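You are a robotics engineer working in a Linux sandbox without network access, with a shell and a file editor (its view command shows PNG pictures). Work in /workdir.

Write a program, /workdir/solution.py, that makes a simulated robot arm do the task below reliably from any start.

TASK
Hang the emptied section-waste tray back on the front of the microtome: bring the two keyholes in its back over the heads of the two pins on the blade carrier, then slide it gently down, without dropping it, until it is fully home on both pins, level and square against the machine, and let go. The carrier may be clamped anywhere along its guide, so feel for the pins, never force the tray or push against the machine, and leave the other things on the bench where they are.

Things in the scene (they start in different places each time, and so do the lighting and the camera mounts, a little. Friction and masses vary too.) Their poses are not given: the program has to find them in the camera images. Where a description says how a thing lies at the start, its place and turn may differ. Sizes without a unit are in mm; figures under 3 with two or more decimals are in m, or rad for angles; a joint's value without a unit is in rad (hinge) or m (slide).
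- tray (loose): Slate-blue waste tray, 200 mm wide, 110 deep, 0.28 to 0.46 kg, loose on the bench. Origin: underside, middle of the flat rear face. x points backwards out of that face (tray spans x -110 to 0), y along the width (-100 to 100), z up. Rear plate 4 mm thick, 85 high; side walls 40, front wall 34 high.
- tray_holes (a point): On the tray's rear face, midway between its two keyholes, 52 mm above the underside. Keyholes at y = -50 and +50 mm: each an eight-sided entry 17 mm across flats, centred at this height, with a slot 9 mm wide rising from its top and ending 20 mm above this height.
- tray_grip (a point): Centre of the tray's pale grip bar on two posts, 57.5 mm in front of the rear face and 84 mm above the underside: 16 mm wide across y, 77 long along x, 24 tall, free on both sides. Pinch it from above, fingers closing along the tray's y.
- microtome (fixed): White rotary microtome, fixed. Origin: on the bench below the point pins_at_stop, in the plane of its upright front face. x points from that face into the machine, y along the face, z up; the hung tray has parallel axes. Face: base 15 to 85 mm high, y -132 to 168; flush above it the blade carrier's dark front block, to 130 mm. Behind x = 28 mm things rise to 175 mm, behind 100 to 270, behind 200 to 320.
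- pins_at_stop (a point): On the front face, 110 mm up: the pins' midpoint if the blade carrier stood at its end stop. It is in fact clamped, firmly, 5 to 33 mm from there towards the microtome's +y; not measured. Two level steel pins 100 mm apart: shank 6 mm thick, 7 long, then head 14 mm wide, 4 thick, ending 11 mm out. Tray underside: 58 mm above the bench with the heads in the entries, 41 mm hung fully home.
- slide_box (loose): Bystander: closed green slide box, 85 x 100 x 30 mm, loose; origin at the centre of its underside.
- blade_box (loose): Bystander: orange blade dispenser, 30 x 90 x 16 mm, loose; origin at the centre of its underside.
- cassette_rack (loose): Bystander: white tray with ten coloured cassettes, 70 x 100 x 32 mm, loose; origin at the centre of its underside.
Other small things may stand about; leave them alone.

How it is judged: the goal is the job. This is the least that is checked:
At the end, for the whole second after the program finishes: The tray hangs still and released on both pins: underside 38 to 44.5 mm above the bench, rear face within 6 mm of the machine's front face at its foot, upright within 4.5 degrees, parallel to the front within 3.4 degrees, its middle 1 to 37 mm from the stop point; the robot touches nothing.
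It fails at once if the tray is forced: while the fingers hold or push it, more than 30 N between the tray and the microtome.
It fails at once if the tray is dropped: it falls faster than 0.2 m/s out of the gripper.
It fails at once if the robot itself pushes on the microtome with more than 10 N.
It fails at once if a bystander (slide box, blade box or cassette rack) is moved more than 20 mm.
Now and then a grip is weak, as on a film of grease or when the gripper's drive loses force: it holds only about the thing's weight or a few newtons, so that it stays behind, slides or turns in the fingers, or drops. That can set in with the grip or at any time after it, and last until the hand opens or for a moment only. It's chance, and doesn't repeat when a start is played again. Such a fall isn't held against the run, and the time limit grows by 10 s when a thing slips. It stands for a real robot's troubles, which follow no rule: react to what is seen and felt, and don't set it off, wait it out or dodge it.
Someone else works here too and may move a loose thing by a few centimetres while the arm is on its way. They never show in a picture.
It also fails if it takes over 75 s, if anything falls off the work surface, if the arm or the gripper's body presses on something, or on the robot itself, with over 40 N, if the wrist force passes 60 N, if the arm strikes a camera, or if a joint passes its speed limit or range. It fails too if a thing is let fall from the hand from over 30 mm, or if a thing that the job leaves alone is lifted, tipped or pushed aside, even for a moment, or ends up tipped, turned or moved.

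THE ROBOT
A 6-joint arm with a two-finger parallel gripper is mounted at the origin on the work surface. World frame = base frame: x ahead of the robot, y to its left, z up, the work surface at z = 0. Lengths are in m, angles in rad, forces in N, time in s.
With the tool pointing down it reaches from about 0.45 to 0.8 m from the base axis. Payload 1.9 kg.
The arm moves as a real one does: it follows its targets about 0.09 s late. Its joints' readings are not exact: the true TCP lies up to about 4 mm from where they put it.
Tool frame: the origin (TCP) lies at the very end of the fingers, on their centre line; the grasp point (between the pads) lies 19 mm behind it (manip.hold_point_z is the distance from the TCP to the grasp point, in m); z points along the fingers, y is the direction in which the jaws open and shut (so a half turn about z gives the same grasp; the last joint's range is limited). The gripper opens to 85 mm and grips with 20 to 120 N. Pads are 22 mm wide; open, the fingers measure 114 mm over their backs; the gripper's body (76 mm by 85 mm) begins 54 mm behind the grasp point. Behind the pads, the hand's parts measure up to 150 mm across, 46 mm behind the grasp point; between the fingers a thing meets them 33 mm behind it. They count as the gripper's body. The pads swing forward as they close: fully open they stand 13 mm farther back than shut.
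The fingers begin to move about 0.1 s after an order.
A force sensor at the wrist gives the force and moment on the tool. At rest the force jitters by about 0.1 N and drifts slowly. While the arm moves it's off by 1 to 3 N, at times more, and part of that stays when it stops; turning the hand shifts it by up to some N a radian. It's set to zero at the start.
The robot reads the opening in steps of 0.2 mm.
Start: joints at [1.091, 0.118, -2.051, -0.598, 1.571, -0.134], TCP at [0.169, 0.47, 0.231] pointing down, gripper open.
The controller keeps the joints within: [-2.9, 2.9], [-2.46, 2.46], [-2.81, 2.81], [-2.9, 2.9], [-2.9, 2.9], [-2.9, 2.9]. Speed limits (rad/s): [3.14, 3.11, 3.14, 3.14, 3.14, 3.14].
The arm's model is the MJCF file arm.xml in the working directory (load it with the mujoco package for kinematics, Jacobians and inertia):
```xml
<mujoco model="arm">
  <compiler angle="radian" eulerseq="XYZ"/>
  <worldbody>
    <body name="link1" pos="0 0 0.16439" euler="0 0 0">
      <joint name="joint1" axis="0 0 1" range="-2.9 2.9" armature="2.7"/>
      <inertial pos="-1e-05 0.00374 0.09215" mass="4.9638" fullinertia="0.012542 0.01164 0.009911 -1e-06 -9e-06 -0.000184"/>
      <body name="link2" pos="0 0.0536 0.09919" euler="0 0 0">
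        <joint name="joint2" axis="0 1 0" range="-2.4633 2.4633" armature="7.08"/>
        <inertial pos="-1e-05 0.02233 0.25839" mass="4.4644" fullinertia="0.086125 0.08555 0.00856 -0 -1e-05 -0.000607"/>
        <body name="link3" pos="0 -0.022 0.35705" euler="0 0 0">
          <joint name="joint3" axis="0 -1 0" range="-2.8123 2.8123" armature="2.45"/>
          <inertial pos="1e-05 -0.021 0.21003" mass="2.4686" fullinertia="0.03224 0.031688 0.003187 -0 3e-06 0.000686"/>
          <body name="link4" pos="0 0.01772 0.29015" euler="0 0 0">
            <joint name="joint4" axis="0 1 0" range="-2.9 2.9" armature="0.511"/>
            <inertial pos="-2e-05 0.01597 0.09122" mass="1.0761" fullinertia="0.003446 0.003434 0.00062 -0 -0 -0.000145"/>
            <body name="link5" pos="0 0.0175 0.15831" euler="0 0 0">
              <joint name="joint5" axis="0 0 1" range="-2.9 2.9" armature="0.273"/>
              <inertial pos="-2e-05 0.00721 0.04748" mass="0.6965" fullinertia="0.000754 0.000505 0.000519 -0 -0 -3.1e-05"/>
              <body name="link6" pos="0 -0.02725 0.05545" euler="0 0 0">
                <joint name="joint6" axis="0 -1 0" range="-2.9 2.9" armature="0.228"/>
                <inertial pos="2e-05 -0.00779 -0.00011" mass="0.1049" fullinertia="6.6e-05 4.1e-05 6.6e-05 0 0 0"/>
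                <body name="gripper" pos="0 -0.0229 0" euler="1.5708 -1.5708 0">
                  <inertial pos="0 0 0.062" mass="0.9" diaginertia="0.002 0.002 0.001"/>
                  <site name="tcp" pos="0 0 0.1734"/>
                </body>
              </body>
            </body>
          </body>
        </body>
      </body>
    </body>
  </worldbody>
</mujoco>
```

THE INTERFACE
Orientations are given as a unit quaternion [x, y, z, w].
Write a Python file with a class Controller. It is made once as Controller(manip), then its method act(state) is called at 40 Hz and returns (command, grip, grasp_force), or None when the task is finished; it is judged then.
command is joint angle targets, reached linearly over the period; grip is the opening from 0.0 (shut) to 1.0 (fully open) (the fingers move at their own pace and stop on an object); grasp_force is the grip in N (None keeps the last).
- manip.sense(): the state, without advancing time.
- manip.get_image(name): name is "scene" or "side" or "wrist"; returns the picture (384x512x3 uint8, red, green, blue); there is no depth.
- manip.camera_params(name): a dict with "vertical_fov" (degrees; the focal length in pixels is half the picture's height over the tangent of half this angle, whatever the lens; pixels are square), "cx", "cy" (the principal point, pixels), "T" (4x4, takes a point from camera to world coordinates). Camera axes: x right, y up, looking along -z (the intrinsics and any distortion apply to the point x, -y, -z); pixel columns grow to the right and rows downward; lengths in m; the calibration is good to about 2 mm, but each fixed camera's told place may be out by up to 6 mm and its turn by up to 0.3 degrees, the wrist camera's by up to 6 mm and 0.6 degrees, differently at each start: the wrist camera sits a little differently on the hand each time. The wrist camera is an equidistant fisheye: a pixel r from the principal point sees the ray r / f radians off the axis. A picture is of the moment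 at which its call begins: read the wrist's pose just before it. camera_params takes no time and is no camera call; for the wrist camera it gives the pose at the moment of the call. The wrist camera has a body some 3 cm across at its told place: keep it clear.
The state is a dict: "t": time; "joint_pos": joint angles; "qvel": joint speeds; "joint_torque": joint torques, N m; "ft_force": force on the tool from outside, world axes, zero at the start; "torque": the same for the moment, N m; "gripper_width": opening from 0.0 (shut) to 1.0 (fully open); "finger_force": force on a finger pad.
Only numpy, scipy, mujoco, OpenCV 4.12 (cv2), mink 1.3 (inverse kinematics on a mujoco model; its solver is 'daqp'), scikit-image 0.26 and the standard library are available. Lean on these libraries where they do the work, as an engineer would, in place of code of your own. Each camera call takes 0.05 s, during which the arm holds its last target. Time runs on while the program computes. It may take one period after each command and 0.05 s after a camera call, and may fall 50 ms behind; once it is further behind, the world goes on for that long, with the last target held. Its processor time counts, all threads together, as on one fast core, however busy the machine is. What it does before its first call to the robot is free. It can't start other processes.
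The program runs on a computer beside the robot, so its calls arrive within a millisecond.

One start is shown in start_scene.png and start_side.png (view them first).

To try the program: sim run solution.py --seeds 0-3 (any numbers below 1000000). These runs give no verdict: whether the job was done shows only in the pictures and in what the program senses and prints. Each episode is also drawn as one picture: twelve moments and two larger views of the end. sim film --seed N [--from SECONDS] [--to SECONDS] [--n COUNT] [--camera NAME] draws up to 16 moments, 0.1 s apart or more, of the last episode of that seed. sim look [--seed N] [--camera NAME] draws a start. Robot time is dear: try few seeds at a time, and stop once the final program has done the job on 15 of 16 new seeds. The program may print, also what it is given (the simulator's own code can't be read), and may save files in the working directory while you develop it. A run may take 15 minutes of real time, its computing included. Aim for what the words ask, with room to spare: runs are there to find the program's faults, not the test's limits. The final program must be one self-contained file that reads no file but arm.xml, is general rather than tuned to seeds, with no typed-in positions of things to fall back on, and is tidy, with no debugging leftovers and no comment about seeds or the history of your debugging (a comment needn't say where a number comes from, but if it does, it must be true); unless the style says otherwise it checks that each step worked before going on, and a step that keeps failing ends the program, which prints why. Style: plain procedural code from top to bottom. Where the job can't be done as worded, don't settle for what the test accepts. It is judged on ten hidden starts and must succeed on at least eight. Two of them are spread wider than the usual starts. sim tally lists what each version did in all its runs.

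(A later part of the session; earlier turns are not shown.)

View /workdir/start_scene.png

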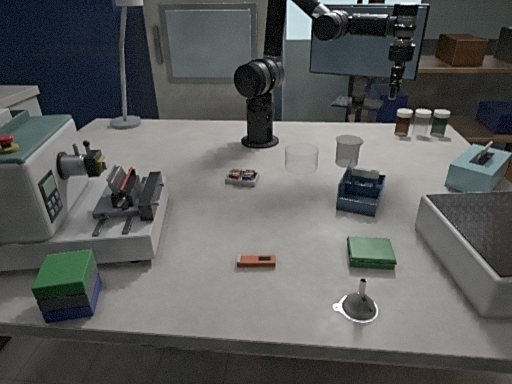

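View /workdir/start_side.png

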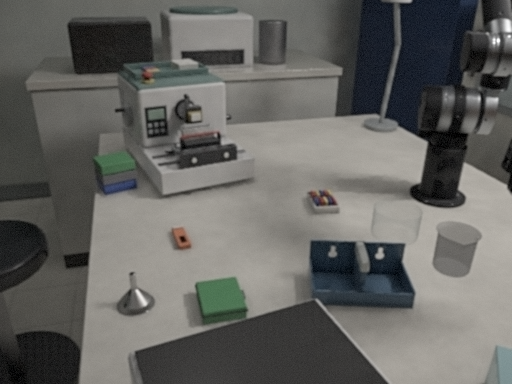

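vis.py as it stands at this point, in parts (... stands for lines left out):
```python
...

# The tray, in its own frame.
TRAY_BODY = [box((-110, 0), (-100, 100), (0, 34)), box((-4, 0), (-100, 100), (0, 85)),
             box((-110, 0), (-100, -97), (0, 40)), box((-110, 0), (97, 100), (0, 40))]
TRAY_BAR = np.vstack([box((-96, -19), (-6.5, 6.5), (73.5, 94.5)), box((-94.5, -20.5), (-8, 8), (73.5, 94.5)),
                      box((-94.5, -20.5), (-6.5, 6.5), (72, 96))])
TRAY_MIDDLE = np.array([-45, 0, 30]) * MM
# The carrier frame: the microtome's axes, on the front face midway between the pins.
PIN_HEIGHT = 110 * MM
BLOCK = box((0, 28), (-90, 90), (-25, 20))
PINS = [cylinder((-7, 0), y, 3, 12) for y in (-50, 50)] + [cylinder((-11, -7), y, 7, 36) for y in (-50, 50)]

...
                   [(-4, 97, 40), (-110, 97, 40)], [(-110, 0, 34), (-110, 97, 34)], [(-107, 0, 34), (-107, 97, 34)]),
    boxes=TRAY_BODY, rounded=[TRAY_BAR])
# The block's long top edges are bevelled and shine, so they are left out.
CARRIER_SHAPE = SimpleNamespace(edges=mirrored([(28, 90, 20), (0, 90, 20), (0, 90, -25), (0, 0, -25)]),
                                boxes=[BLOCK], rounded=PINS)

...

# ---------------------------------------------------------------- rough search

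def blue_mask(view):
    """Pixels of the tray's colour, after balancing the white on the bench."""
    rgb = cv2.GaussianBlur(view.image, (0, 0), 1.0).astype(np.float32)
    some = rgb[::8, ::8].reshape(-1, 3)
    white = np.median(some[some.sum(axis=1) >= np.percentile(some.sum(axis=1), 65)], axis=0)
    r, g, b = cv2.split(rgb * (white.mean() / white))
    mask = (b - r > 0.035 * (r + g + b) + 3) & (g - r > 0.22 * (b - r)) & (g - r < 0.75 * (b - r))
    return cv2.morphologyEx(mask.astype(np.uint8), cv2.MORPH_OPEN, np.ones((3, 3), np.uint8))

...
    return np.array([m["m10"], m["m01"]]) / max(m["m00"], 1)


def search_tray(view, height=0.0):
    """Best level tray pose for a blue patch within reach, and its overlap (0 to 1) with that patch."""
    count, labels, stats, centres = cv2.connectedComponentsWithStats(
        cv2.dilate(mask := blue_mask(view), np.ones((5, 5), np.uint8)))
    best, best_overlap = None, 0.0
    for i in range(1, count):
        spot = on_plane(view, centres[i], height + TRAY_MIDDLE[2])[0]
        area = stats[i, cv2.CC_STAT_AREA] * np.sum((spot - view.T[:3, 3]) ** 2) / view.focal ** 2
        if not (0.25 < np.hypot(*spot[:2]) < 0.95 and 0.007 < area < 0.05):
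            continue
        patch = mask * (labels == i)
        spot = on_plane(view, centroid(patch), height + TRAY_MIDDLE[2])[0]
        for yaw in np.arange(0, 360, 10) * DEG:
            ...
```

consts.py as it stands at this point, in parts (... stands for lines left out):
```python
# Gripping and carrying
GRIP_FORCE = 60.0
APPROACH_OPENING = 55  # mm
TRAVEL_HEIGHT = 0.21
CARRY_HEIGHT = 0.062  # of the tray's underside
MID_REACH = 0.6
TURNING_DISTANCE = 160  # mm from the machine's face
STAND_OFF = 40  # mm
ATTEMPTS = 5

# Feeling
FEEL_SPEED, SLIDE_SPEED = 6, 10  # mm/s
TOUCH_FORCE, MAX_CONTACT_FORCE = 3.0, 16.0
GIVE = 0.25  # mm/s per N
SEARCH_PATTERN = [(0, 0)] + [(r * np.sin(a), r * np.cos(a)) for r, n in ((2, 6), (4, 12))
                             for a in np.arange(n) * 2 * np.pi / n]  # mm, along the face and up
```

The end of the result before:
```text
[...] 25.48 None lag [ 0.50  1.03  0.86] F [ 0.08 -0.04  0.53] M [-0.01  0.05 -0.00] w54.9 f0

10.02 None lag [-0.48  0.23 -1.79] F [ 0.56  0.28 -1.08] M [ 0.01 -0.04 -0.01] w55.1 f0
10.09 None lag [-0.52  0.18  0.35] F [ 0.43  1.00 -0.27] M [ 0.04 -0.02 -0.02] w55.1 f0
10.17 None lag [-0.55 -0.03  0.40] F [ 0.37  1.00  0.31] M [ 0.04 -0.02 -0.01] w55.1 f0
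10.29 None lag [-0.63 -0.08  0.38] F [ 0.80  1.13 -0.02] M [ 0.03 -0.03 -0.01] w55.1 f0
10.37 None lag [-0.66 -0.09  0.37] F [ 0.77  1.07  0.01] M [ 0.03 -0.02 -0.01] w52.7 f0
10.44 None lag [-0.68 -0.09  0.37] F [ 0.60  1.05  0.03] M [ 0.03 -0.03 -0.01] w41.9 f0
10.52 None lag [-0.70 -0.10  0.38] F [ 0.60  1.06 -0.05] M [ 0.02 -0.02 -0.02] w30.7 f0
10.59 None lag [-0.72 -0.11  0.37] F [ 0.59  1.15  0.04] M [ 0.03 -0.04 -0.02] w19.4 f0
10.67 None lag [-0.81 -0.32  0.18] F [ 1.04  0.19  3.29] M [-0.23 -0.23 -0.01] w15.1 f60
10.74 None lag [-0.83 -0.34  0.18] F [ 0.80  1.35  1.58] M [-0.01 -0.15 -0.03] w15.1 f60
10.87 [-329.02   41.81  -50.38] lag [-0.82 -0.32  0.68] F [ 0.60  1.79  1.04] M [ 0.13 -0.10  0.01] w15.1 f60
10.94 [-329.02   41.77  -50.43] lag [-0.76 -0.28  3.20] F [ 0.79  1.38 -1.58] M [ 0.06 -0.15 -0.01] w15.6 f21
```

```bash
cd /workdir; cat > t5.py <<'E'
from dbg import *
runs=[]
for f in sorted(glob.glob('data/r_*')):
    r=pickle.load(open(f,'rb')); V=[]
    for v in r['views']:
        for k,g,sp,T,sh in v.fits:
            if k=='C' and sh>.55: V.append((v,inv(v.T)@T))
    runs.append((V,r['told'],r['carrier'],r))
for obs in pickle.load(open('data/obs.pkl','rb')):
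    V=[]
    for i,(r,k,C,sh) in enumerate(obs):
        if k in('C','HC') and sh>0 and i!=1:
            v=mk(r); C,sh=fit_shape(v,CARRIER_SHAPE,C,sigmas(2,.5)); V.append((v,inv(v.T)@C))
    runs.append((V,inv(v.tcp)@v.T,C,None))
def deform(p,d):
    p=p.copy(); q=p/MM; end=abs(abs(q[:,1])-90)<.01; top=abs(q[:,2]-20)<.01; bot=abs(q[:,2]+25)<.01; blk=end|bot
    p[:,1]+=np.sign(q[:,1])*(d[0]*(end&top)+d[1]*(end&~top))
    p[:,2]+=d[2]*bot+d[3]*top; p[:,0]+=d[4]*bot+d[5]*(end&~top)
    r=np.c_[0*q[:,0],q[:,1]-50*np.sign(q[:,1]),q[:,2]]; r/=np.linalg.norm(r,axis=1,keepdims=True); p+=d[6]*r*(~blk)[:,None]
    p[:,1]+=d[7]*blk
    return p
for free in (0,1):
    sg=np.r_[np.ones(8)*(1e-3 if free else 1e-7),np.tile(np.r_[sigmas(3.5,.35),sigmas((30,30,4),(.3,.3,5))],len(runs))]
    ms=[[match_edges(v,CARRIER_SHAPE,T,2) for v,T in V] for V,*_ in runs]
    L=[level_pose(*C[:2,3],.11,yaw_of(C)) for _,_,C,_ in runs]
    def rel(x,j,v): y=x[8+12*j:20+12*j]; return inv(v.tcp@nudged(runs[j][1],y[:6]))@nudged(L[j],y[6:])
    def res(x,loss): return np.concatenate([loss(np.sum((project(v,apply(rel(x,j,v),deform(m.points,x)))-m.edges)*m.normals,1)) for j in range(len(runs)) for (v,_),m in zip(runs[j][0],ms[j])]+[x/sg])
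    x=np.zeros(len(sg))
    for loss in (lambda e:e/2,softened): f=least_squares(res,x,args=(loss,),x_scale=sg,max_nfev=15); x=f.x
    print(free,f.cost,x[:8]*1e3)
    for j in range(len(runs)): print(s(nudged(L[j],x[14+12*j:20+12*j])),x[8+12*j:14+12*j]/sigmas(1,1))
# tray
ims=[]
r=runs[1][3]
for r in (runs[0][3],runs[1][3]):
  tv=[(v,f) for v in r['views'] for f in v.fits if f[0]=='T']
  for v,f in (tv[-3],): ims.append(ov(v,[(TRAY_SHAPE,f[3])],3))
grid(ims,1)
grid([ov(v,[(CARRIER_SHAPE,v.T@T)],2) for V,*_ in runs[:2] for v,T in V[:3]],2,'data/m1.png')
E
python t5.py
```

View /workdir/data/m.png

View /workdir/data/m1.png

```text
0 353.92338703909974 [-0. -0.  0. -0.  0.  0. -0.  0.]
[605.96 -55.64 112.35   0.2   -0.78 -80.03] [ 4.88  2.03  1.84  0.06  0.44 -0.53]
[ 468.41 -204.57  112.69    0.     -0.92  -96.07] [ 2.33 -3.22  0.72  0.68  0.37 -0.13]
[ 606.25 -223.76  113.17    0.04   -0.86 -100.9 ] [-1.22  0.43  2.17  0.42  0.12 -0.09]
[655.98 -98.93 109.27   0.01  -1.03 -85.88] [ 0.56  2.73  1.28 -0.31  0.58 -0.34]
[489.59 -56.23 112.28   0.14  -1.14 -97.36] [-0.39 -1.09 -1.99 -0.06 -0.06 -0.04]
1 223.46023754177773 [ 0.14 -0.15  2.11 -0.48  0.07  0.57 -0.42  0.  ]
[606.13 -55.21 111.92   0.07  -0.19 -79.91] [ 3.91  2.15  0.88  0.03  0.14 -0.45]
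[ 469.08 -204.11  111.26   -0.1    -0.14  -96.04] [ 2.02 -0.66 -0.97  0.26  0.17 -0.13]
[ 606.57 -223.23  112.14    0.02   -0.16 -100.97] [-1.7   3.01  0.57 -0.   -0.08 -0.24]
[656.15 -98.65 109.45  -0.09  -0.16 -85.81] [ 0.01  2.67  1.1  -0.33  0.42 -0.33]
[489.82 -55.94 112.46   0.07  -0.2  -97.26] [-0.39 -1.37 -2.18 -0.02 -0.11  0.07]
```

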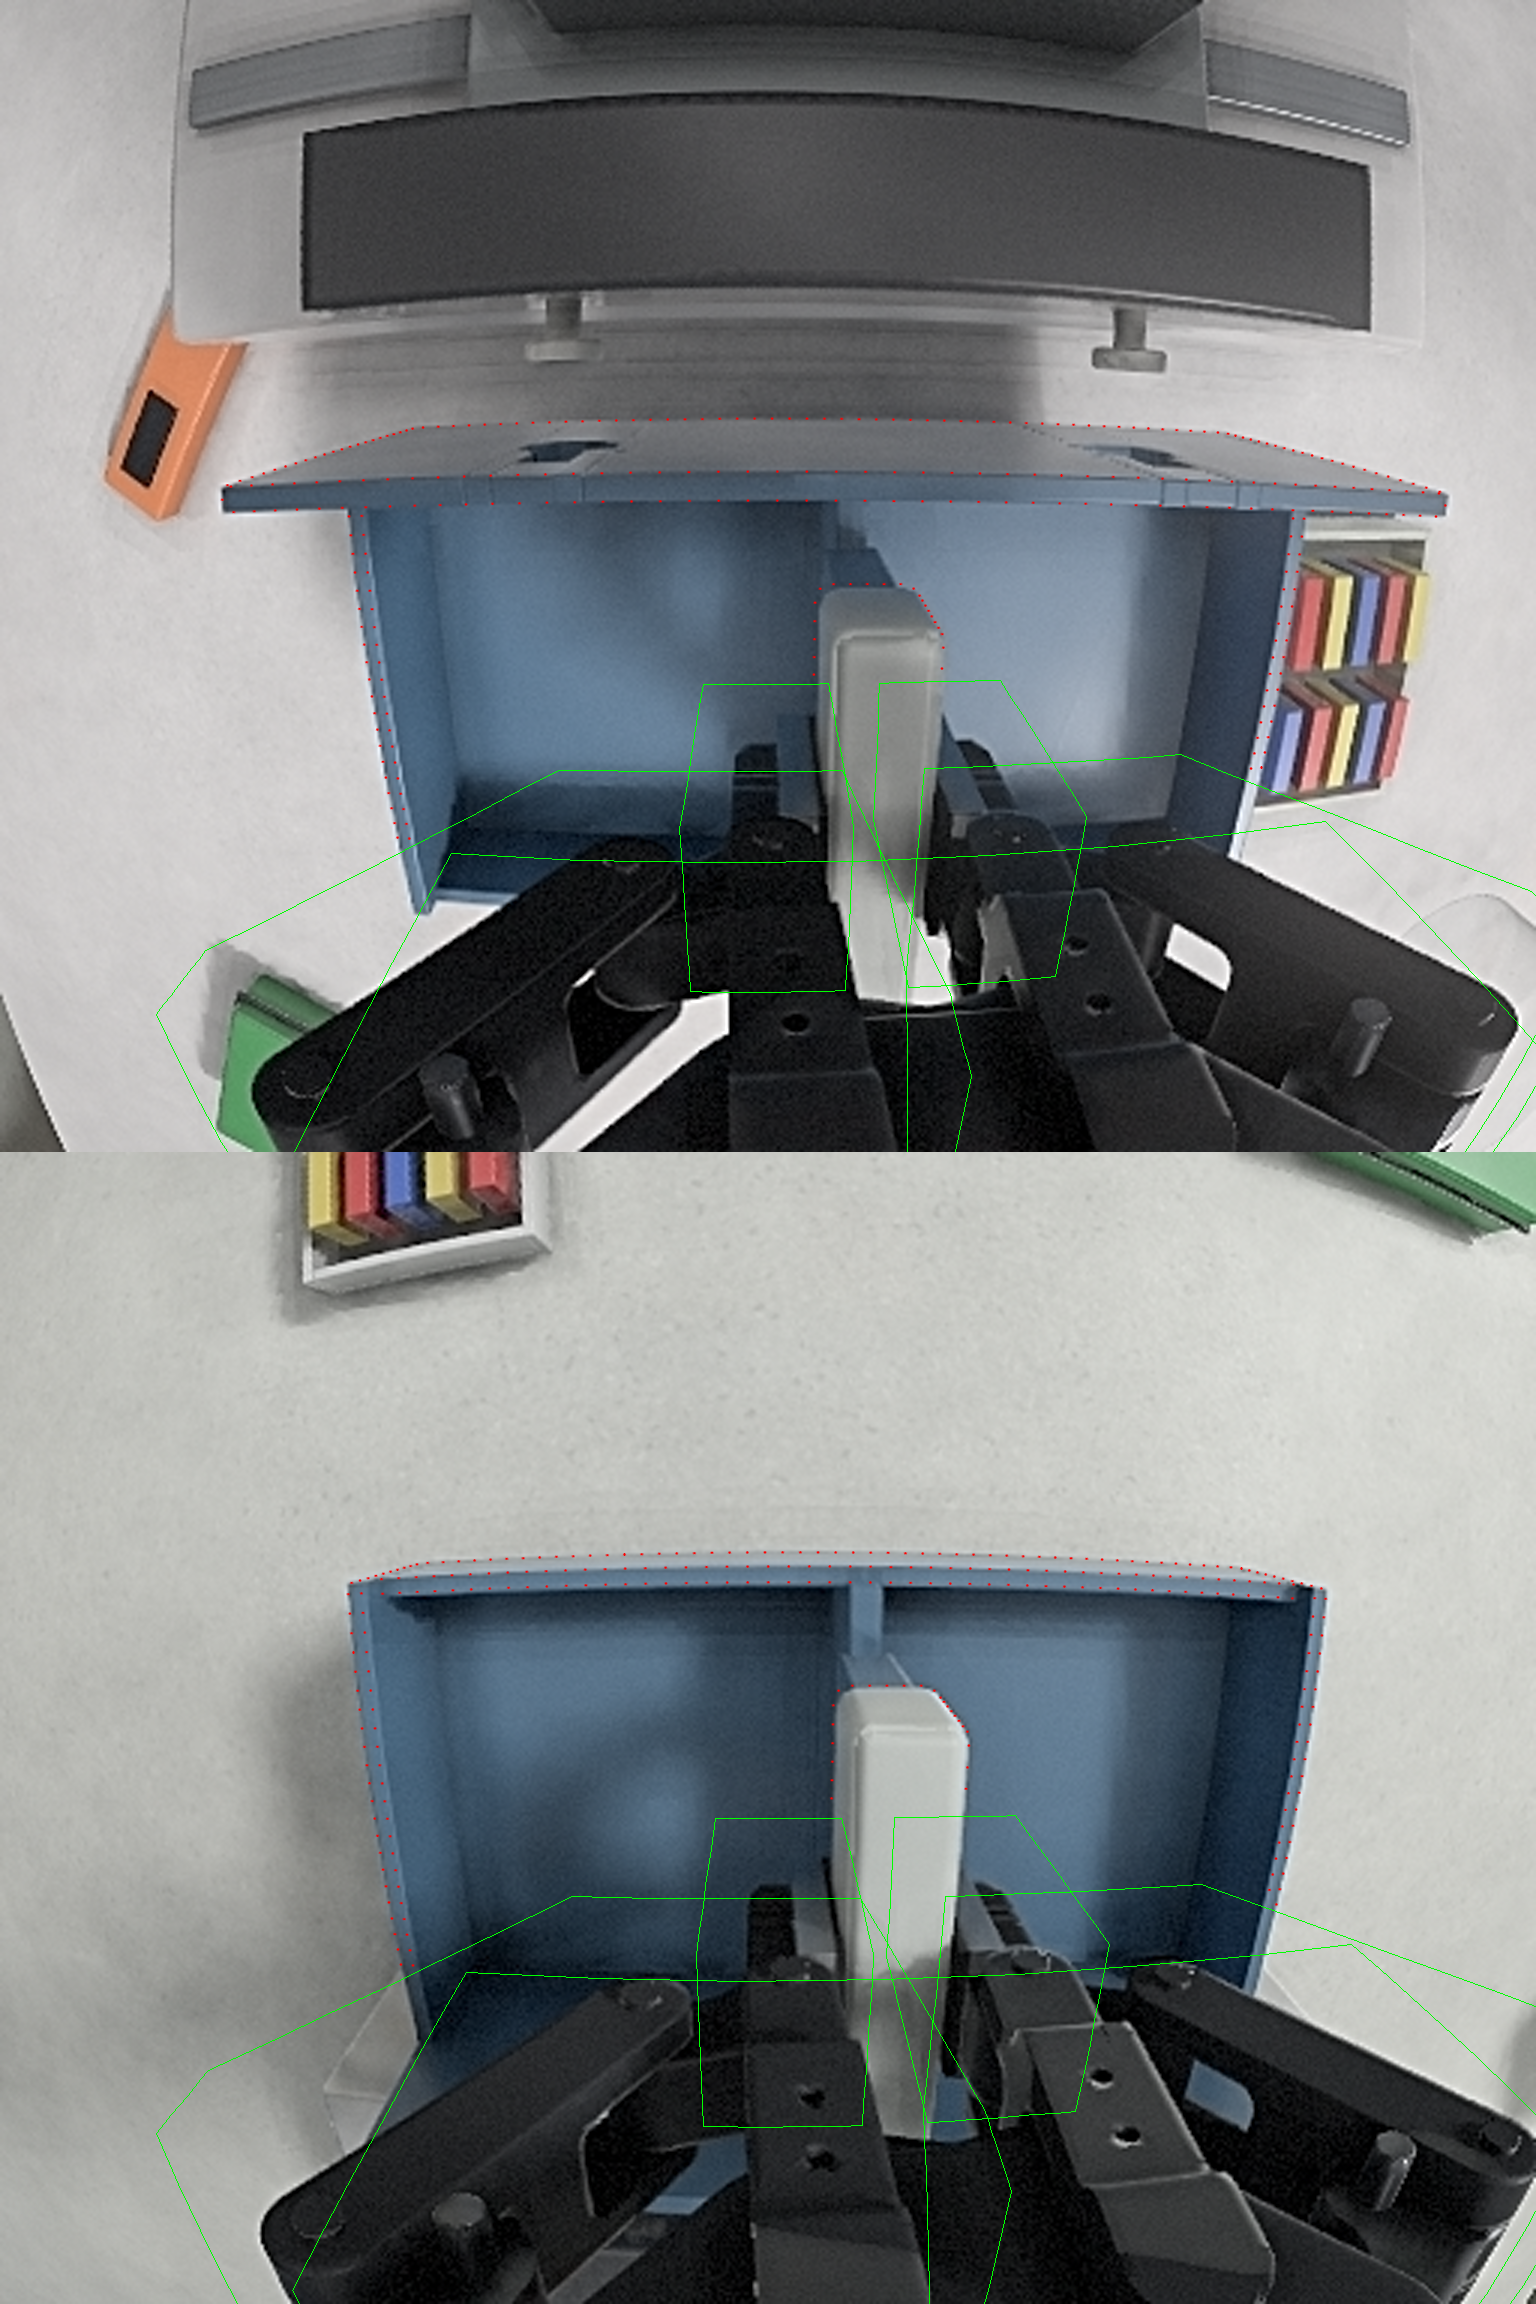

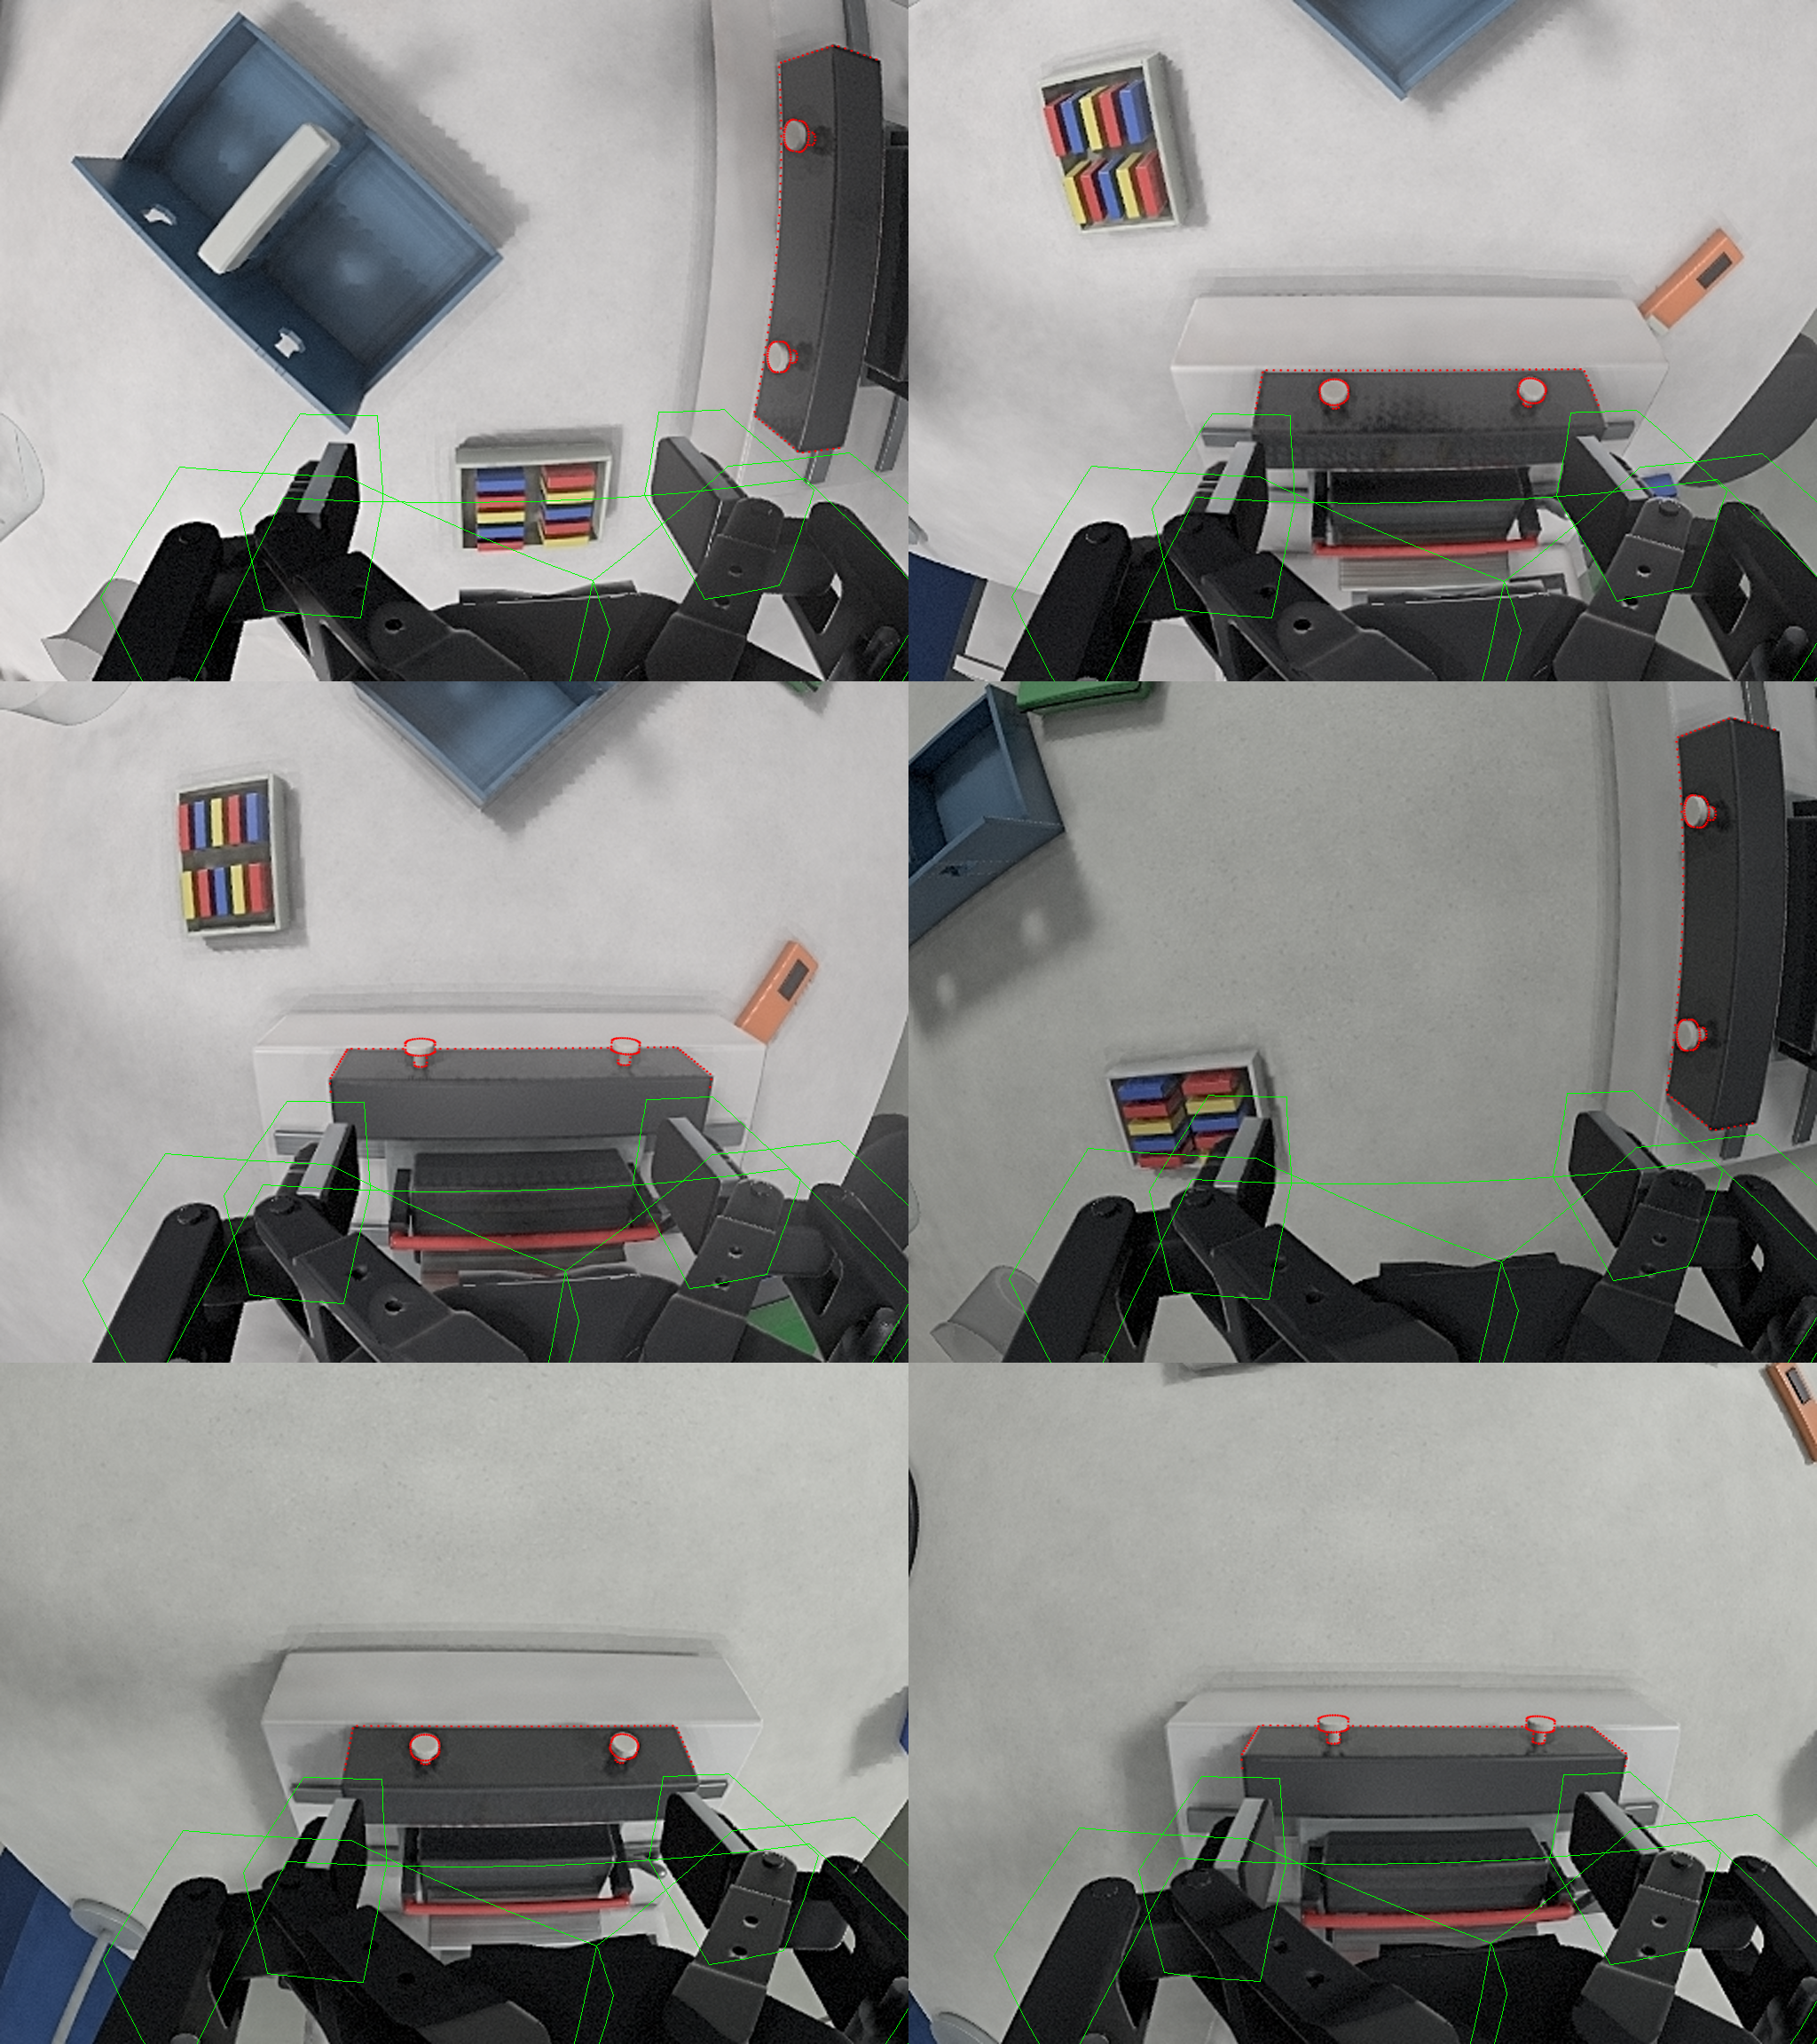

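```bash
cd /workdir; python - <<'E'
s=open('vis.py').read()
s=s.replace("(-100, -97)","(-100, -96)").replace("(97, 100)","(96, 100)").replace(", 97, ",", 96, ").replace("-107","-106")
s=s.replace('''TRAY_BAR = np.vstack([box((-96, -19), (-6.5, 6.5), (73.5, 94.5)), box((-94.5, -20.5), (-8, 8), (73.5, 94.5)),
                      box((-94.5, -20.5), (-6.5, 6.5), (72, 96))])''','''TRAY_BAR = np.vstack([box((-95.7, -19.3), (-6, 6), (74, 94)), box((-94, -21), (-7.7, 7.7), (74, 94)),
                      box((-94, -21), (-6, 6), (72.3, 95.7))])''')
s=s.replace("BLOCK = box((0, 28), (-90, 90), (-25, 20))","BLOCK = box((0.5, 28), (-90, 90), (-22.7, 19.5))")
s=s.replace("mirrored([(28, 90, 20), (0, 90, 20), (0, 90, -25), (0, 0, -25)])","mirrored([(28, 90, 19.5), (0.5, 90, 19.5), (0.5, 90, -22.7)],\n                                               [(0, 90, -22.7), (0, 0, -22.7)])")
s=s.replace("y, 3, 12)","y, 2.6, 12)").replace("y, 7, 36)","y, 6.6, 36)")
s=s.replace("# The carrier frame: the microtome's axes, on the front face midway between the pins.","# The carrier frame has the microtome's axes and lies on the front face, midway between the pins.\n# Block and pins have the sizes at which they show in the wrist camera.")
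s=s.replace('''def blue_mask(view):
    """Pixels of the tray's colour, after balancing the white on the bench."""
    rgb''','''def balanced(view):
    """The picture's red, green and blue, with the white balanced on the bench."""
    rgb''').replace('''    r, g, b = cv2.split(rgb * (white.mean() / white))
    mask =''','''    return cv2.split(rgb * (white.mean() / white))


def coloured_things(view):
    """World points on the green, orange, red and yellow things that stand on the bench."""
    r, g, b = balanced(view)
    rows, columns = np.nonzero((np.maximum(r, g) - b > 0.1 * (r + g + b) + 8)[::2, ::2])
    return on_plane(view, 2 * np.c_[columns, rows], 22 * MM)


def blue_mask(view):
    """Pixels of the tray's colour."""
    r, g, b = balanced(view)
    mask =''')
s=s.replace("def search_tray(view, height=0.0):","def search_tray(view):").replace("height + TRAY_MIDDLE[2]","TRAY_MIDDLE[2]")
s=s.replace('''    count, labels, stats, centres = cv2.connectedComponentsWithStats(
        cv2.dilate(mask := blue_mask(view), np.ones((5, 5), np.uint8)))''','''    mask = blue_mask(view)
    count, labels, stats, centres = cv2.connectedComponentsWithStats(cv2.dilate(mask, np.ones((5, 5), np.uint8)))''')
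s=s.replace("TRAY_MIDDLE = ","TRAY_CORNERS = np.vstack(TRAY_BODY)\nTRAY_MIDDLE = ")
open('vis.py','w').write(s)

s=open('main.py').read()
s=s[:s.index("def spot_tray(robot):")]+'''def spot_tray(robot):
    """Note the tray's rough pose and the things around it from the fixed cameras."""
    views = [look(robot, name) for name in ("scene", "side")]
    tray, overlap = max((search_tray(view) for view in views), key=lambda found: found[1])
    if overlap < 0.4:
        raise Setback("the tray is not to be seen from the fixed cameras")
    robot.tray, robot.things = tray, coloured_things(views[0])


def fit_far_off(view, guess):
    """Fit the tray from a guess that may be off by a centimetre and several degrees."""
    closer, _ = fit_shape(view, TRAY_SHAPE, guess, sigmas(8, 5))
    return fit_shape(view, TRAY_SHAPE, closer, sigmas(3, 2))


def first_sure(fits):
    """The first sure fit of a sequence, else its best fit if that is good, else None."""
    best, best_share = None, GOOD_FIT
    for tray, share in fits:
        if share > SURE_FIT:
            return tray
        if share > best_share + 0.02:
            best, best_share = tray, share
    return best


def tray_fits(view, guess):
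    """Fits of a tray that lies near the guess, or level elsewhere, or askew on top of something."""
    yield fit_shape(view, TRAY_SHAPE, guess, sigmas(4, (0.4, 0.4, 2)))
    rough, _ = search_tray(view)
    if rough is not None:
        yield fit_shape(view, TRAY_SHAPE, rough, sigmas(5, (0.4, 0.4, 4)))
    yield fit_far_off(view, guess)
    if rough is not None:
        for roll, pitch in itertools.product((0, -10, 10), (0, -14, 14)):
            yield fit_far_off(view, rough @ shift(-55, 0, 16) @ pose(rotvec=(roll * DEG, pitch * DEG, 0)) @ shift(55))


def measure_tray(robot):
    """Update the pose of the free tray from the wrist camera."""
    robot.tray = first_sure(tray_fits(look(robot, "wrist"), robot.tray))
    if robot.tray is None:
        raise Setback("the tray was not recognised in the wrist camera")
    if tilt_of(robot.tray) > 40 * DEG:
        raise GiveUp("the tray has toppled")


def tray_in_hand(robot):
    """The held tray's pose in the tool frame."""
    return robot.mount @ robot.held


def hand_is_empty(robot):
    return opening_now(robot) < BAR_WIDTH - 4


def check_grip(robot):
    if hand_is_empty(robot):
        raise Setback("the tray is not between the fingers")
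    if robot.manip.sense()["finger_force"] < GRIP_FORCE / 3:
        raise Setback("the grip has lost its force")


def check_hold(robot):
    """Look whether the tray still sits in the hand as it did; return the view and the tray's pose in it."""
    check_grip(robot)
    view = look(robot, "wrist")
    tray, share = fit_shape(view, TRAY_SHAPE, view.T @ robot.held, sigmas(1.5, 0.4))
    slip = difference(view.T @ robot.held, tray)
    if share < GOOD_FIT or np.linalg.norm(slip[:3]) > 3 * MM or np.linalg.norm(slip[3:]) > 1.5 * DEG:
        raise Setback("the tray has slipped in the fingers")
    return view, inv(view.T) @ tray


def measure_slipped_tray(robot):
    """Update where the tray sits in the hand after it may have slid down or turned about the pads."""
    view = look(robot, "wrist")
    bar = shift(*GRIP_POINT)
    tray = first_sure(fit_far_off(view, view.T @ robot.held @ bar @ pose((0, 0, -sunk * MM), (0, turn * DEG, 0)) @ inv(bar))
                      for turn in (0, -10, 10) for sunk in (0, 12, 24))
    if tray is not None:
        robot.held = inv(view.T) @ tray


# ---------------------------------------------------------------- taking and carrying the tray

def grasp_pose(robot):
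    """The TCP pose on the grip bar: camera over the rear plate, if the last joint allows it."""
    hand = robot.tray @ shift(*GRIP_POINT) @ POINT_DOWN @ pose((0, 0, robot.manip.hold_point_z))
    choices = [T for T in (hand, hand @ HALF_TURN) if abs(wrist_angle(T)) < WRIST_RANGE]
    if np.linalg.norm(difference(hand, robot.target)[:2]) < 15 * MM:
        return min(choices, key=lambda T: abs(wrist_angle(T) - wrist_angle(robot.target)))
    return choices[0]


def reach_tray(robot):
    """Come down over the grip bar, looking again on the way, until the fingers stand beside it."""
    if robot.tray is None:
        spot_tray(robot)
    robot.opening = APPROACH_OPENING
    hand = grasp_pose(robot)
    yield from move(robot, level_pose(*hand[:2, 3], TRAVEL_HEIGHT, yaw_of(hand)) @ POINT_DOWN, settle=0.2)
    for _ in range(5):
        measure_tray(robot)
        hand = grasp_pose(robot)
        if np.all(np.abs(difference(hand @ shift(z=-HOVER), robot.target)) < sigmas(5, 3)):
            break
        yield from move(robot, hand @ shift(z=-HOVER), settle=0.25)
    else:
        raise Setback("the tray does not stay in one place")
    yield from move(robot, hand, speed=0.08, settle=0.15, max_force=8.0)
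    measure_tray(robot)
    if np.any(np.abs(difference(grasp_pose(robot), hand)) > sigmas((6, 3, 6), 3)):
        raise Setback("the tray has moved from under the hand")


def grip_tray(robot):
    robot.opening = 0
    for _ in range(round(1.5 / PERIOD)):
        yield from step(robot, robot.target)
        if robot.manip.sense()["finger_force"] > 0.8 * GRIP_FORCE:
            break
    yield from wait(robot, 0.15)
    check_grip(robot)
    view = look(robot, "wrist")
    tray, share = fit_shape(view, TRAY_SHAPE, robot.tray, sigmas(2, (0.4, 0.4, 1)))
    if share < GOOD_FIT or opening_now(robot) > BAR_WIDTH + 3:
        raise Setback("the fingers have not closed squarely on the grip bar")
    robot.held, robot.route = inv(view.T) @ tray, []


def carry(robot, goal, speed=0.18):
    """Move with the tray, watching that it stays put in the hand and meets nothing."""
    before = force_now(robot)
    for i, T in enumerate(path(robot.target, goal, speed), 1):
        yield from step(robot, T)
        check_grip(robot)
        if np.linalg.norm(force_now(robot) - before) > 11:
            raise Setback("the tray met something on its way")
        if i % 14 == 0:
            check_hold(robot)


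def hand_for(robot, x, y, z, pitch=0.0):
    """The TCP pose that puts the point between the keyholes at (x, y, z) mm in the carrier frame."""
    return robot.carrier @ shift(x, y, z) @ pose(rotvec=(0, pitch, 0)) @ inv(tray_in_hand(robot) @ shift(z=HOLE_HEIGHT))


def holes_at(robot, hand):
    """Where the point between the keyholes is for a TCP pose, in mm in the carrier frame."""
    return (inv(robot.carrier) @ hand @ tray_in_hand(robot) @ shift(z=HOLE_HEIGHT))[:3, 3] / MM


def holes_now(robot):
    return holes_at(robot, tcp_now(robot))


def gap_to_face(robot, hand):
    """Distance (m) from the machine's face to the nearest corner of the held tray."""
    return -apply(inv(robot.carrier) @ hand @ tray_in_hand(robot), TRAY_CORNERS)[:, 0].max()


def lowest_point(robot):
    return apply(robot.target @ tray_in_hand(robot), TRAY_CORNERS)[:, 2].min()


def backed_off(robot, gap):
    """The hand's pose, moved straight away from the machine until the tray has at least this gap to it."""
    shortfall = max(gap - gap_to_face(robot, robot.target), 0)
    return within_wrist_range(moved(robot.target, -shortfall * robot.carrier[:3, 0]))


def lift_tray(robot):
    """Raise the tray to carrying height, first drawing it out if it stands under the pins."""
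    if gap_to_face(robot, robot.target) < 16 * MM:
        yield from carry(robot, moved(robot.target, (0, 0, 5 * MM)), speed=0.02)
        yield from carry(robot, backed_off(robot, 17 * MM), speed=0.03)
    yield from carry(robot, moved(robot.target, (0, 0, max(CARRY_HEIGHT - lowest_point(robot), 10 * MM))), speed=0.07)
    check_hold(robot)


def bring_to_pins(robot):
    """Turn the tray round well clear of the machine, hold it in front of the pins and take a last look."""
    ready = hand_for(robot, -STAND_OFF, 0, 0)
    legs = [backed_off(robot, 30 * MM)] if gap_to_face(robot, robot.target) < 25 * MM else []
    if abs(turn_between(robot.target, ready)) > 10 * DEG:
        spots = apply(robot.carrier, np.array([(-TURNING_DISTANCE, y, 0) for y in range(-120, 121, 10)]) * MM)
        spot = spots[np.argmin(np.abs(np.linalg.norm(spots[:, :2], axis=1) - MID_REACH))]
        spot[2] = ready[2, 3] + CARRY_HEIGHT - (PIN_HEIGHT - HOLE_HEIGHT * MM)
        legs += [within_wrist_range(level_pose(*spot, yaw_of(robot.target)) @ POINT_DOWN),
                 moved(ready, spot - ready[:3, 3])]
    for goal in legs + [ready]:
        robot.route.append(robot.target)
        yield from carry(robot, goal)
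    yield from wait(robot, 0.3)
    view, robot.held = check_hold(robot)
    if tray_in_hand(robot)[0, 0] > 0:  # the camera is over the rear plate and sees the pins too
        sight_carrier(robot, view, robot.carrier, sigmas(2.5, 0.5))


# ---------------------------------------------------------------- hanging it

def feel_forward(robot, y, z):
    """Advance towards the machine until the tray touches; return the depth reached."""
    for x in np.arange(holes_at(robot, robot.target)[0], 3.5, FEEL_SPEED * PERIOD):
        yield from step(robot, hand_for(robot, x, y, z))
        check_grip(robot)
        if np.linalg.norm(force_now(robot) - robot.free_force) > TOUCH_FORCE:
            return holes_now(robot)[0]
    raise Setback("the machine's face was not felt where it was seen")


def thread_pins(robot):
    """Feel for the entries, ring by ring round the expected place, until the tray reaches the machine's face."""
    yield from carry(robot, hand_for(robot, -BEFORE_HEADS, 0, 0), speed=0.05)
    yield from wait(robot, 0.15)
    robot.free_force = yield from rest_force(robot)
    for y, z in SEARCH_PATTERN:
        yield from move(robot, hand_for(robot, -BEFORE_HEADS, y, z), speed=0.02)
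        check_hold(robot)
        depth = yield from feel_forward(robot, y, z)
        print("DBG peck", y, z, depth, robot.manip.sense()["t"])
        if depth > -THROUGH_HEADS:
            yield from step(robot, hand_for(robot, depth - 1.1, y, z))
            yield from wait(robot, 0.2)
            check_hold(robot)
            return
        yield from move(robot, hand_for(robot, -BEFORE_HEADS, y, z), speed=0.03)
    raise Setback("the pins were not found by feel")


def give_way(robot, offset, borne=0.0, lean=0.0):
    """For one period, shift by `offset` (mm, carrier frame) and lean, while yielding to any force on the tray
    other than `borne` upwards. Returns the force felt, in the carrier frame."""
    axes = robot.carrier[:3, :3]
    felt = axes.T @ (force_now(robot) - robot.free_force)
    excess = felt - (0, 0, borne)
    excess -= np.clip(excess, -0.6, 0.6)
    pivot = robot.carrier @ shift(z=-PIVOT_DEPTH)
    target = pivot @ pose(rotvec=(0, lean, 0)) @ inv(pivot) @ robot.target
    yield from step(robot, moved(target, axes @ (offset + GIVE * excess * PERIOD) * MM))
    return felt


def lower_onto_pins(robot):
    """Slide down along the face until the tray is borne; return whether it was."""
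    for _ in range(round(5 / PERIOD)):
        above_home = holes_at(robot, robot.target)[2] + SLOT_TRAVEL
        speed = SLIDE_SPEED if above_home > 2.5 else SLIDE_SPEED / 3
        felt = yield from give_way(robot, np.array([0, 0, -speed * PERIOD]))
        if felt[2] > TOUCH_FORCE or np.linalg.norm(felt) > MAX_CONTACT_FORCE or above_home < -5:
            break
    print("DBG home", holes_now(robot), felt)
    return felt[2] > TOUCH_FORCE


def slide_home(robot):
    """Slide down until the pins bear the tray, then lean it as it will hang so that it cannot swing when let go."""
    entry = holes_now(robot)[2]
    borne = yield from lower_onto_pins(robot)
    if not borne or entry - holes_now(robot)[2] < SLOT_TRAVEL - 2.5:
        raise Setback("the tray did not slide home")
    for _ in range(40):
        felt = yield from give_way(robot, np.zeros(3), TRAY_WEIGHT, HANG_PITCH / 40)
        if felt[0] > 1.5:
            break
    for _ in range(12):
        felt = yield from give_way(robot, np.zeros(3), TRAY_WEIGHT)
    print("DBG leaned", holes_now(robot), felt, difference(hand_for(robot, 0, 0, 0), robot.target)[3:] / DEG)


def let_go(robot):
    """Open the fingers gently and draw them back clear of the grip bar."""
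    if robot.held is not None:
        robot.tray, robot.held = tcp_now(robot) @ tray_in_hand(robot), None
    if robot.opening == 0:
        for robot.opening in np.r_[np.linspace(BAR_WIDTH - 2, BAR_WIDTH + 3, 20), np.full(14, APPROACH_OPENING)]:
            yield from step(robot, robot.target)
    if robot.target[2, 3] < TRAVEL_HEIGHT - 25 * MM:
        yield from move(robot, robot.target @ shift(z=-HOVER), speed=0.1, settle=0.2, max_force=20.0)


def hangs(robot):
    """Whether the wrist camera shows the tray fully home on the pins."""
    home = robot.carrier @ shift(z=-HOLE_HEIGHT - SLOT_TRAVEL) @ pose(rotvec=(0, HANG_PITCH, 0))
    tray, share = fit_shape(look(robot, "wrist"), TRAY_SHAPE, home, sigmas(3, 1))
    print("DBG hangs", share, difference(home, tray) / sigmas(1, 1))
    return share > GOOD_FIT and np.all(np.abs(difference(home, tray)) < sigmas(4, 2.5))


# ---------------------------------------------------------------- after a setback

def at_pins(robot):
    """Whether the held tray is so near the pins that they may be in its keyholes."""
    return np.all(np.abs(holes_now(robot) - (0, 0, -8)) < (BEFORE_HEADS - 1, 15, 16))


def unhook(robot):
    """Bring the entries up to the pins' heads and draw the tray off them, yielding to whatever it rubs on."""
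    x, y, z = holes_at(robot, robot.target)
    if x > -THROUGH_HEADS - 2 and z < -2:
        yield from move(robot, hand_for(robot, -1.5, 0, z), speed=0.005)
        yield from move(robot, hand_for(robot, -1.5, 0, 0), speed=0.008)
    yield from move(robot, backed_off(robot, BEFORE_HEADS * MM), speed=0.008)


def is_clear(robot, hand):
    """Whether the held tray could be set down straight below this TCP pose."""
    things = apply(inv(hand @ tray_in_hand(robot)), robot.things)[:, :2] / MM
    return gap_to_face(robot, hand) > 25 * MM and not np.any(np.all(np.abs(things - (-55, 0)) < (80, 125), axis=1))


def go_to_clear_place(robot):
    """Go back along the way the tray came until there is bare bench under it; it came from such a place."""
    for waypoint in reversed(robot.route):
        if hand_is_empty(robot) or is_clear(robot, robot.target):
            return
        sunk = CARRY_HEIGHT - lowest_point(robot)
        if sunk > 12 * MM and gap_to_face(robot, robot.target) > 13 * MM:
            yield from move(robot, moved(robot.target, (0, 0, sunk)), speed=0.08)
        waypoint[2, 3] = robot.target[2, 3]
        goal = next((T for T in path(robot.target, waypoint, 0.18) if is_clear(robot, T)), waypoint)
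        yield from move(robot, goal, speed=0.18)


def lower_to_bench(robot):
    """Lower the tray until it is borne, or until it must stand on the bench."""
    before, speed = force_now(robot), 0.0
    while lowest_point(robot) > -6 * MM and not hand_is_empty(robot):
        speed = min(speed + 0.005, 0.05 if lowest_point(robot) > 8 * MM else 0.015)
        yield from step(robot, moved(robot.target, (0, 0, -speed * PERIOD)))
        if force_now(robot)[2] - before[2] > 6:
            yield from step(robot, moved(robot.target, (0, 0, tcp_now(robot)[2, 3] - robot.target[2, 3])))
            return


def make_safe(robot):
    """Leave the held tray where it can be let go: on the pins if they are through it, else on the bench."""
    measure_slipped_tray(robot)
    if at_pins(robot) and holes_now(robot)[0] > -THROUGH_HEADS:
        yield from lower_onto_pins(robot)
        measure_slipped_tray(robot)
        if holes_now(robot)[2] < 4 - SLOT_TRAVEL:
            return
    if at_pins(robot):
        yield from unhook(robot)
        yield from move(robot, backed_off(robot, 30 * MM), speed=0.04)
        measure_slipped_tray(robot)
        if at_pins(robot):
            return
    yield from go_to_clear_place(robot)
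    yield from lower_to_bench(robot)


# ---------------------------------------------------------------- the job

def try_to_hang(robot):
    yield from reach_tray(robot)
    yield from grip_tray(robot)
    if at_pins(robot):
        yield from unhook(robot)
    else:
        yield from lift_tray(robot)
        yield from bring_to_pins(robot)
    yield from thread_pins(robot)
    yield from slide_home(robot)


def hang_tray(robot):
    yield from find_carrier(robot)
    for _ in range(ATTEMPTS):
        try:
            yield from try_to_hang(robot)
        except Setback as setback:
            report(robot, setback)
            if robot.held is not None and not hand_is_empty(robot):
                yield from make_safe(robot)
        yield from let_go(robot)
        if hangs(robot):
            report(robot, "the tray hangs on both pins")
            return
    raise GiveUp(f"the tray was not hung in {ATTEMPTS} attempts")


def report(robot, message):
    print(f"{robot.manip.sense()['t']:.1f} s: {message}")


def run(manip):
    joints = np.array(manip.sense()["joint_pos"])
    mount = inv(tcp_pose(joints)) @ np.array(manip.camera_params("wrist")["T"])
    robot = SimpleNamespace(
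        manip=manip, joints=joints, target=tcp_pose(joints), opening=MAX_OPENING,  # the last command
        told_mount=mount, mount=mount,  # the wrist camera in the tool frame, as told and as calibrated
        carrier=None, carrier_views=[], tray=None, things=None,  # what has been seen, in the world frame
        held=None,  # the tray in the wrist camera's frame, while it is held
        route=[],  # the corners of the way it has been carried
        free_force=np.zeros(3))  # the force reading while it touches nothing
    try:
        yield from hang_tray(robot)
    except (GiveUp, Setback) as reason:
        report(robot, f"stopped, because {reason}")


class Controller:
    def __init__(self, manip):
        self.steps = run(manip)

    def act(self, state):
        return next(self.steps, None)
'''
s=s.replace('''def within_wrist_range(T):''','''def turn_between(start, goal):
    """The hand's turn about the vertical from one pose to another, the way round that the last joint allows."""
    return (bearing(goal) - wrist_angle(goal)) - (bearing(start) - wrist_angle(start))


def within_wrist_range(T):''')
s=s.replace('''straight move that turns the way the last joint allows."""
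    turn = (bearing(goal) - wrist_angle(goal)) - (bearing(start) - wrist_angle(start))''','''straight move."""
    turn = turn_between(start, goal)''')
s=s.replace("sigmas((30, 30, 4), (0.4, 0.4, 5))","sigmas((30, 30, 4), (0.3, 0.25, 5))")
open('main.py','w').write(s)
s=open('consts.py').read()
s=s.replace("STAND_OFF = 40","STAND_OFF = 45").replace("GIVE = 0.25","GIVE = 0.4").replace("TRAVEL_HEIGHT = 0.21\n","TRAVEL_HEIGHT = 0.21\nHOVER = 75  # mm above the grasp\n")
s=s.replace("# Feeling\n","# Feeling\nBEFORE_HEADS, THROUGH_HEADS = 14.5, 4.5  # mm from the face: rear plate clear of the heads, and past them\n")
s=s.replace("\n# Looking","PIVOT_DEPTH = 45  # mm below the pins: the tray is leaned about this line\nTRAY_WEIGHT = 3.6\n\n# Looking")
open('consts.py','w').write(s)
E
sh build.sh; rm data/r_*; sim run dev.py --seeds 0,7,9,23
```

```text
seed 0: ran (25.98 s, 0.38 s of it while the program computed)
  peaks (forces smoothed over 0.04 s; joint_speed as a share of its limit): {'wrist_N': 7.11, 'joint_speed': 0.64}
  printed:
    DBG peck 0 0 0.2868605752674714 19.1333
    DBG home [ -1.89   0.3  -17.71] [-0.24 -0.67  3.28]
    DBG leaned [ -2.18   0.28 -17.89] [1.41 0.51 6.44] [-0.01  0.9  -0.  ]
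    DBG hangs 0.7939698492462312 [ 0.34  0.24 -0.22  0.13 -0.35  0.03]
    24.7 s: the tray hangs on both pins
    data/r_14253.pkl C [ 605.84 -222.98  111.68    0.1    -0.11 -101.37] X [-2.39  3.29  0.14  0.05 -0.08 -0.62]
    C0.99 C0.99 C0.75 T0.98 T0.93 T0.94 T0.94 T0.91 T0.88 T0.88 T0.88 T0.85 T0.88 T0.97 T0.96 T0.95 T0.97 C0.80 T0.90 T0.92 T0.83 T0.79
seed 7: ran (26.46 s, 0.56 s of it while the program computed)
  peaks (forces smoothed over 0.04 s; joint_speed as a share of its limit): {'wrist_N': 4.26, 'joint_speed': 0.66}
  printed:
    DBG peck 0 0 -0.5043774332282592 19.6583
    DBG home [ -1.72   0.32 -17.49] [-0.31 -0.5   3.12]
    DBG leaned [ -2.27   0.22 -17.74] [ 0.98 -0.05  6.66] [-0.  -1.1  0. ]
    DBG hangs 0.8452722063037249 [ 0.6   0.29  0.65  0.2  -1.2   0.05]
    25.2 s: the tray hangs on both pins
    data/r_14249.pkl C [ 469.38 -204.26  111.28   -0.11   -0.12  -95.94] X [ 2.27 -0.36 -0.47  0.16  0.21 -0.02]
    C0.99 C0.96 C0.73 T0.97 T0.90 T0.96 T0.97 T0.95 T0.88 T0.89 T0.92 T0.93 T0.96 T0.96 T0.93 T0.97 T0.98 T0.98 T0.98 T0.98 T0.98 T0.97 T0.85
seed 9: ran (27.41 s, 0.83 s of it while the program computed)
  peaks (forces smoothed over 0.04 s; joint_speed as a share of its limit): {'wrist_N': 5.29, 'joint_speed': 0.67}; upsets: ['tray was moved 22 mm at 7.5 s']
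  printed:
    DBG peck 0 0 0.23526477234053275 20.6083
    DBG home [ -1.11   0.37 -17.95] [-0.5  -0.65  3.31]
    DBG leaned [ -1.34   0.37 -18.13] [1.54 0.61 6.41] [-0.   0.7 -0. ]
    DBG hangs 0.8391959798994975 [-2.13  0.09 -1.53  0.01  1.15  0.11]
    26.1 s: the tray hangs on both pins
    data/r_14252.pkl C [554.32 -73.46 110.81   0.     0.05 -85.38] X [-2.37  1.09 -1.68 -0.32  0.23 -0.23]
    C0.97 C0.99 C0.75 T0.92 T0.45 T0.85 T0.97 T0.99 T0.96 T0.97 T0.87 T0.87 T0.89 T0.88 T0.86 T0.87 T1.00 T0.93 T0.89 T0.96 T0.95 T0.95 T0.94 T0.92 C0.81 T0.94 T0.93 T0.69 T0.84
seed 23: ran (26.7 s, 0.4 s of it while the program computed)
  peaks (forces smoothed over 0.04 s; joint_speed as a share of its limit): {'wrist_N': 5.48, 'joint_speed': 0.64}; upsets: ['tray was moved 27 mm at 1.0 s']
  printed:
    DBG peck 0 0 0.32530267923036393 19.425
    DBG home [ -1.12   0.36 -18.  ] [-0.96 -0.5   3.41]
    DBG leaned [ -1.84   0.08 -18.15] [1.01 0.23 6.63] [-0.01  1.65 -0.  ]
    DBG hangs 0.8095238095238095 [ 0.32 -0.09 -0.5  -0.04 -0.26  0.02]
    25.4 s: the tray hangs on both pins
    data/r_14255.pkl C [577.76  -4.94 111.66   0.16  -0.15 -82.75] X [-0.37  1.94 -3.31  0.26  0.41 -0.17]
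    C1.00 C0.94 C0.75 T0.94 T0.96 T0.94 T0.95 T0.89 T0.93 T0.93 T0.93 T0.92 T0.96 T0.99 T0.98 T0.95 C0.86 T0.98 T0.94 T0.84 T0.81
seed 0 drawn, picture: /workdir/pics/film_14_0.png
seed 7 drawn, picture: /workdir/pics/film_14_7.png
seed 9 drawn, picture: /workdir/pics/film_14_9.png
seed 23 drawn, picture: /workdir/pics/film_14_23.png
4 run
```

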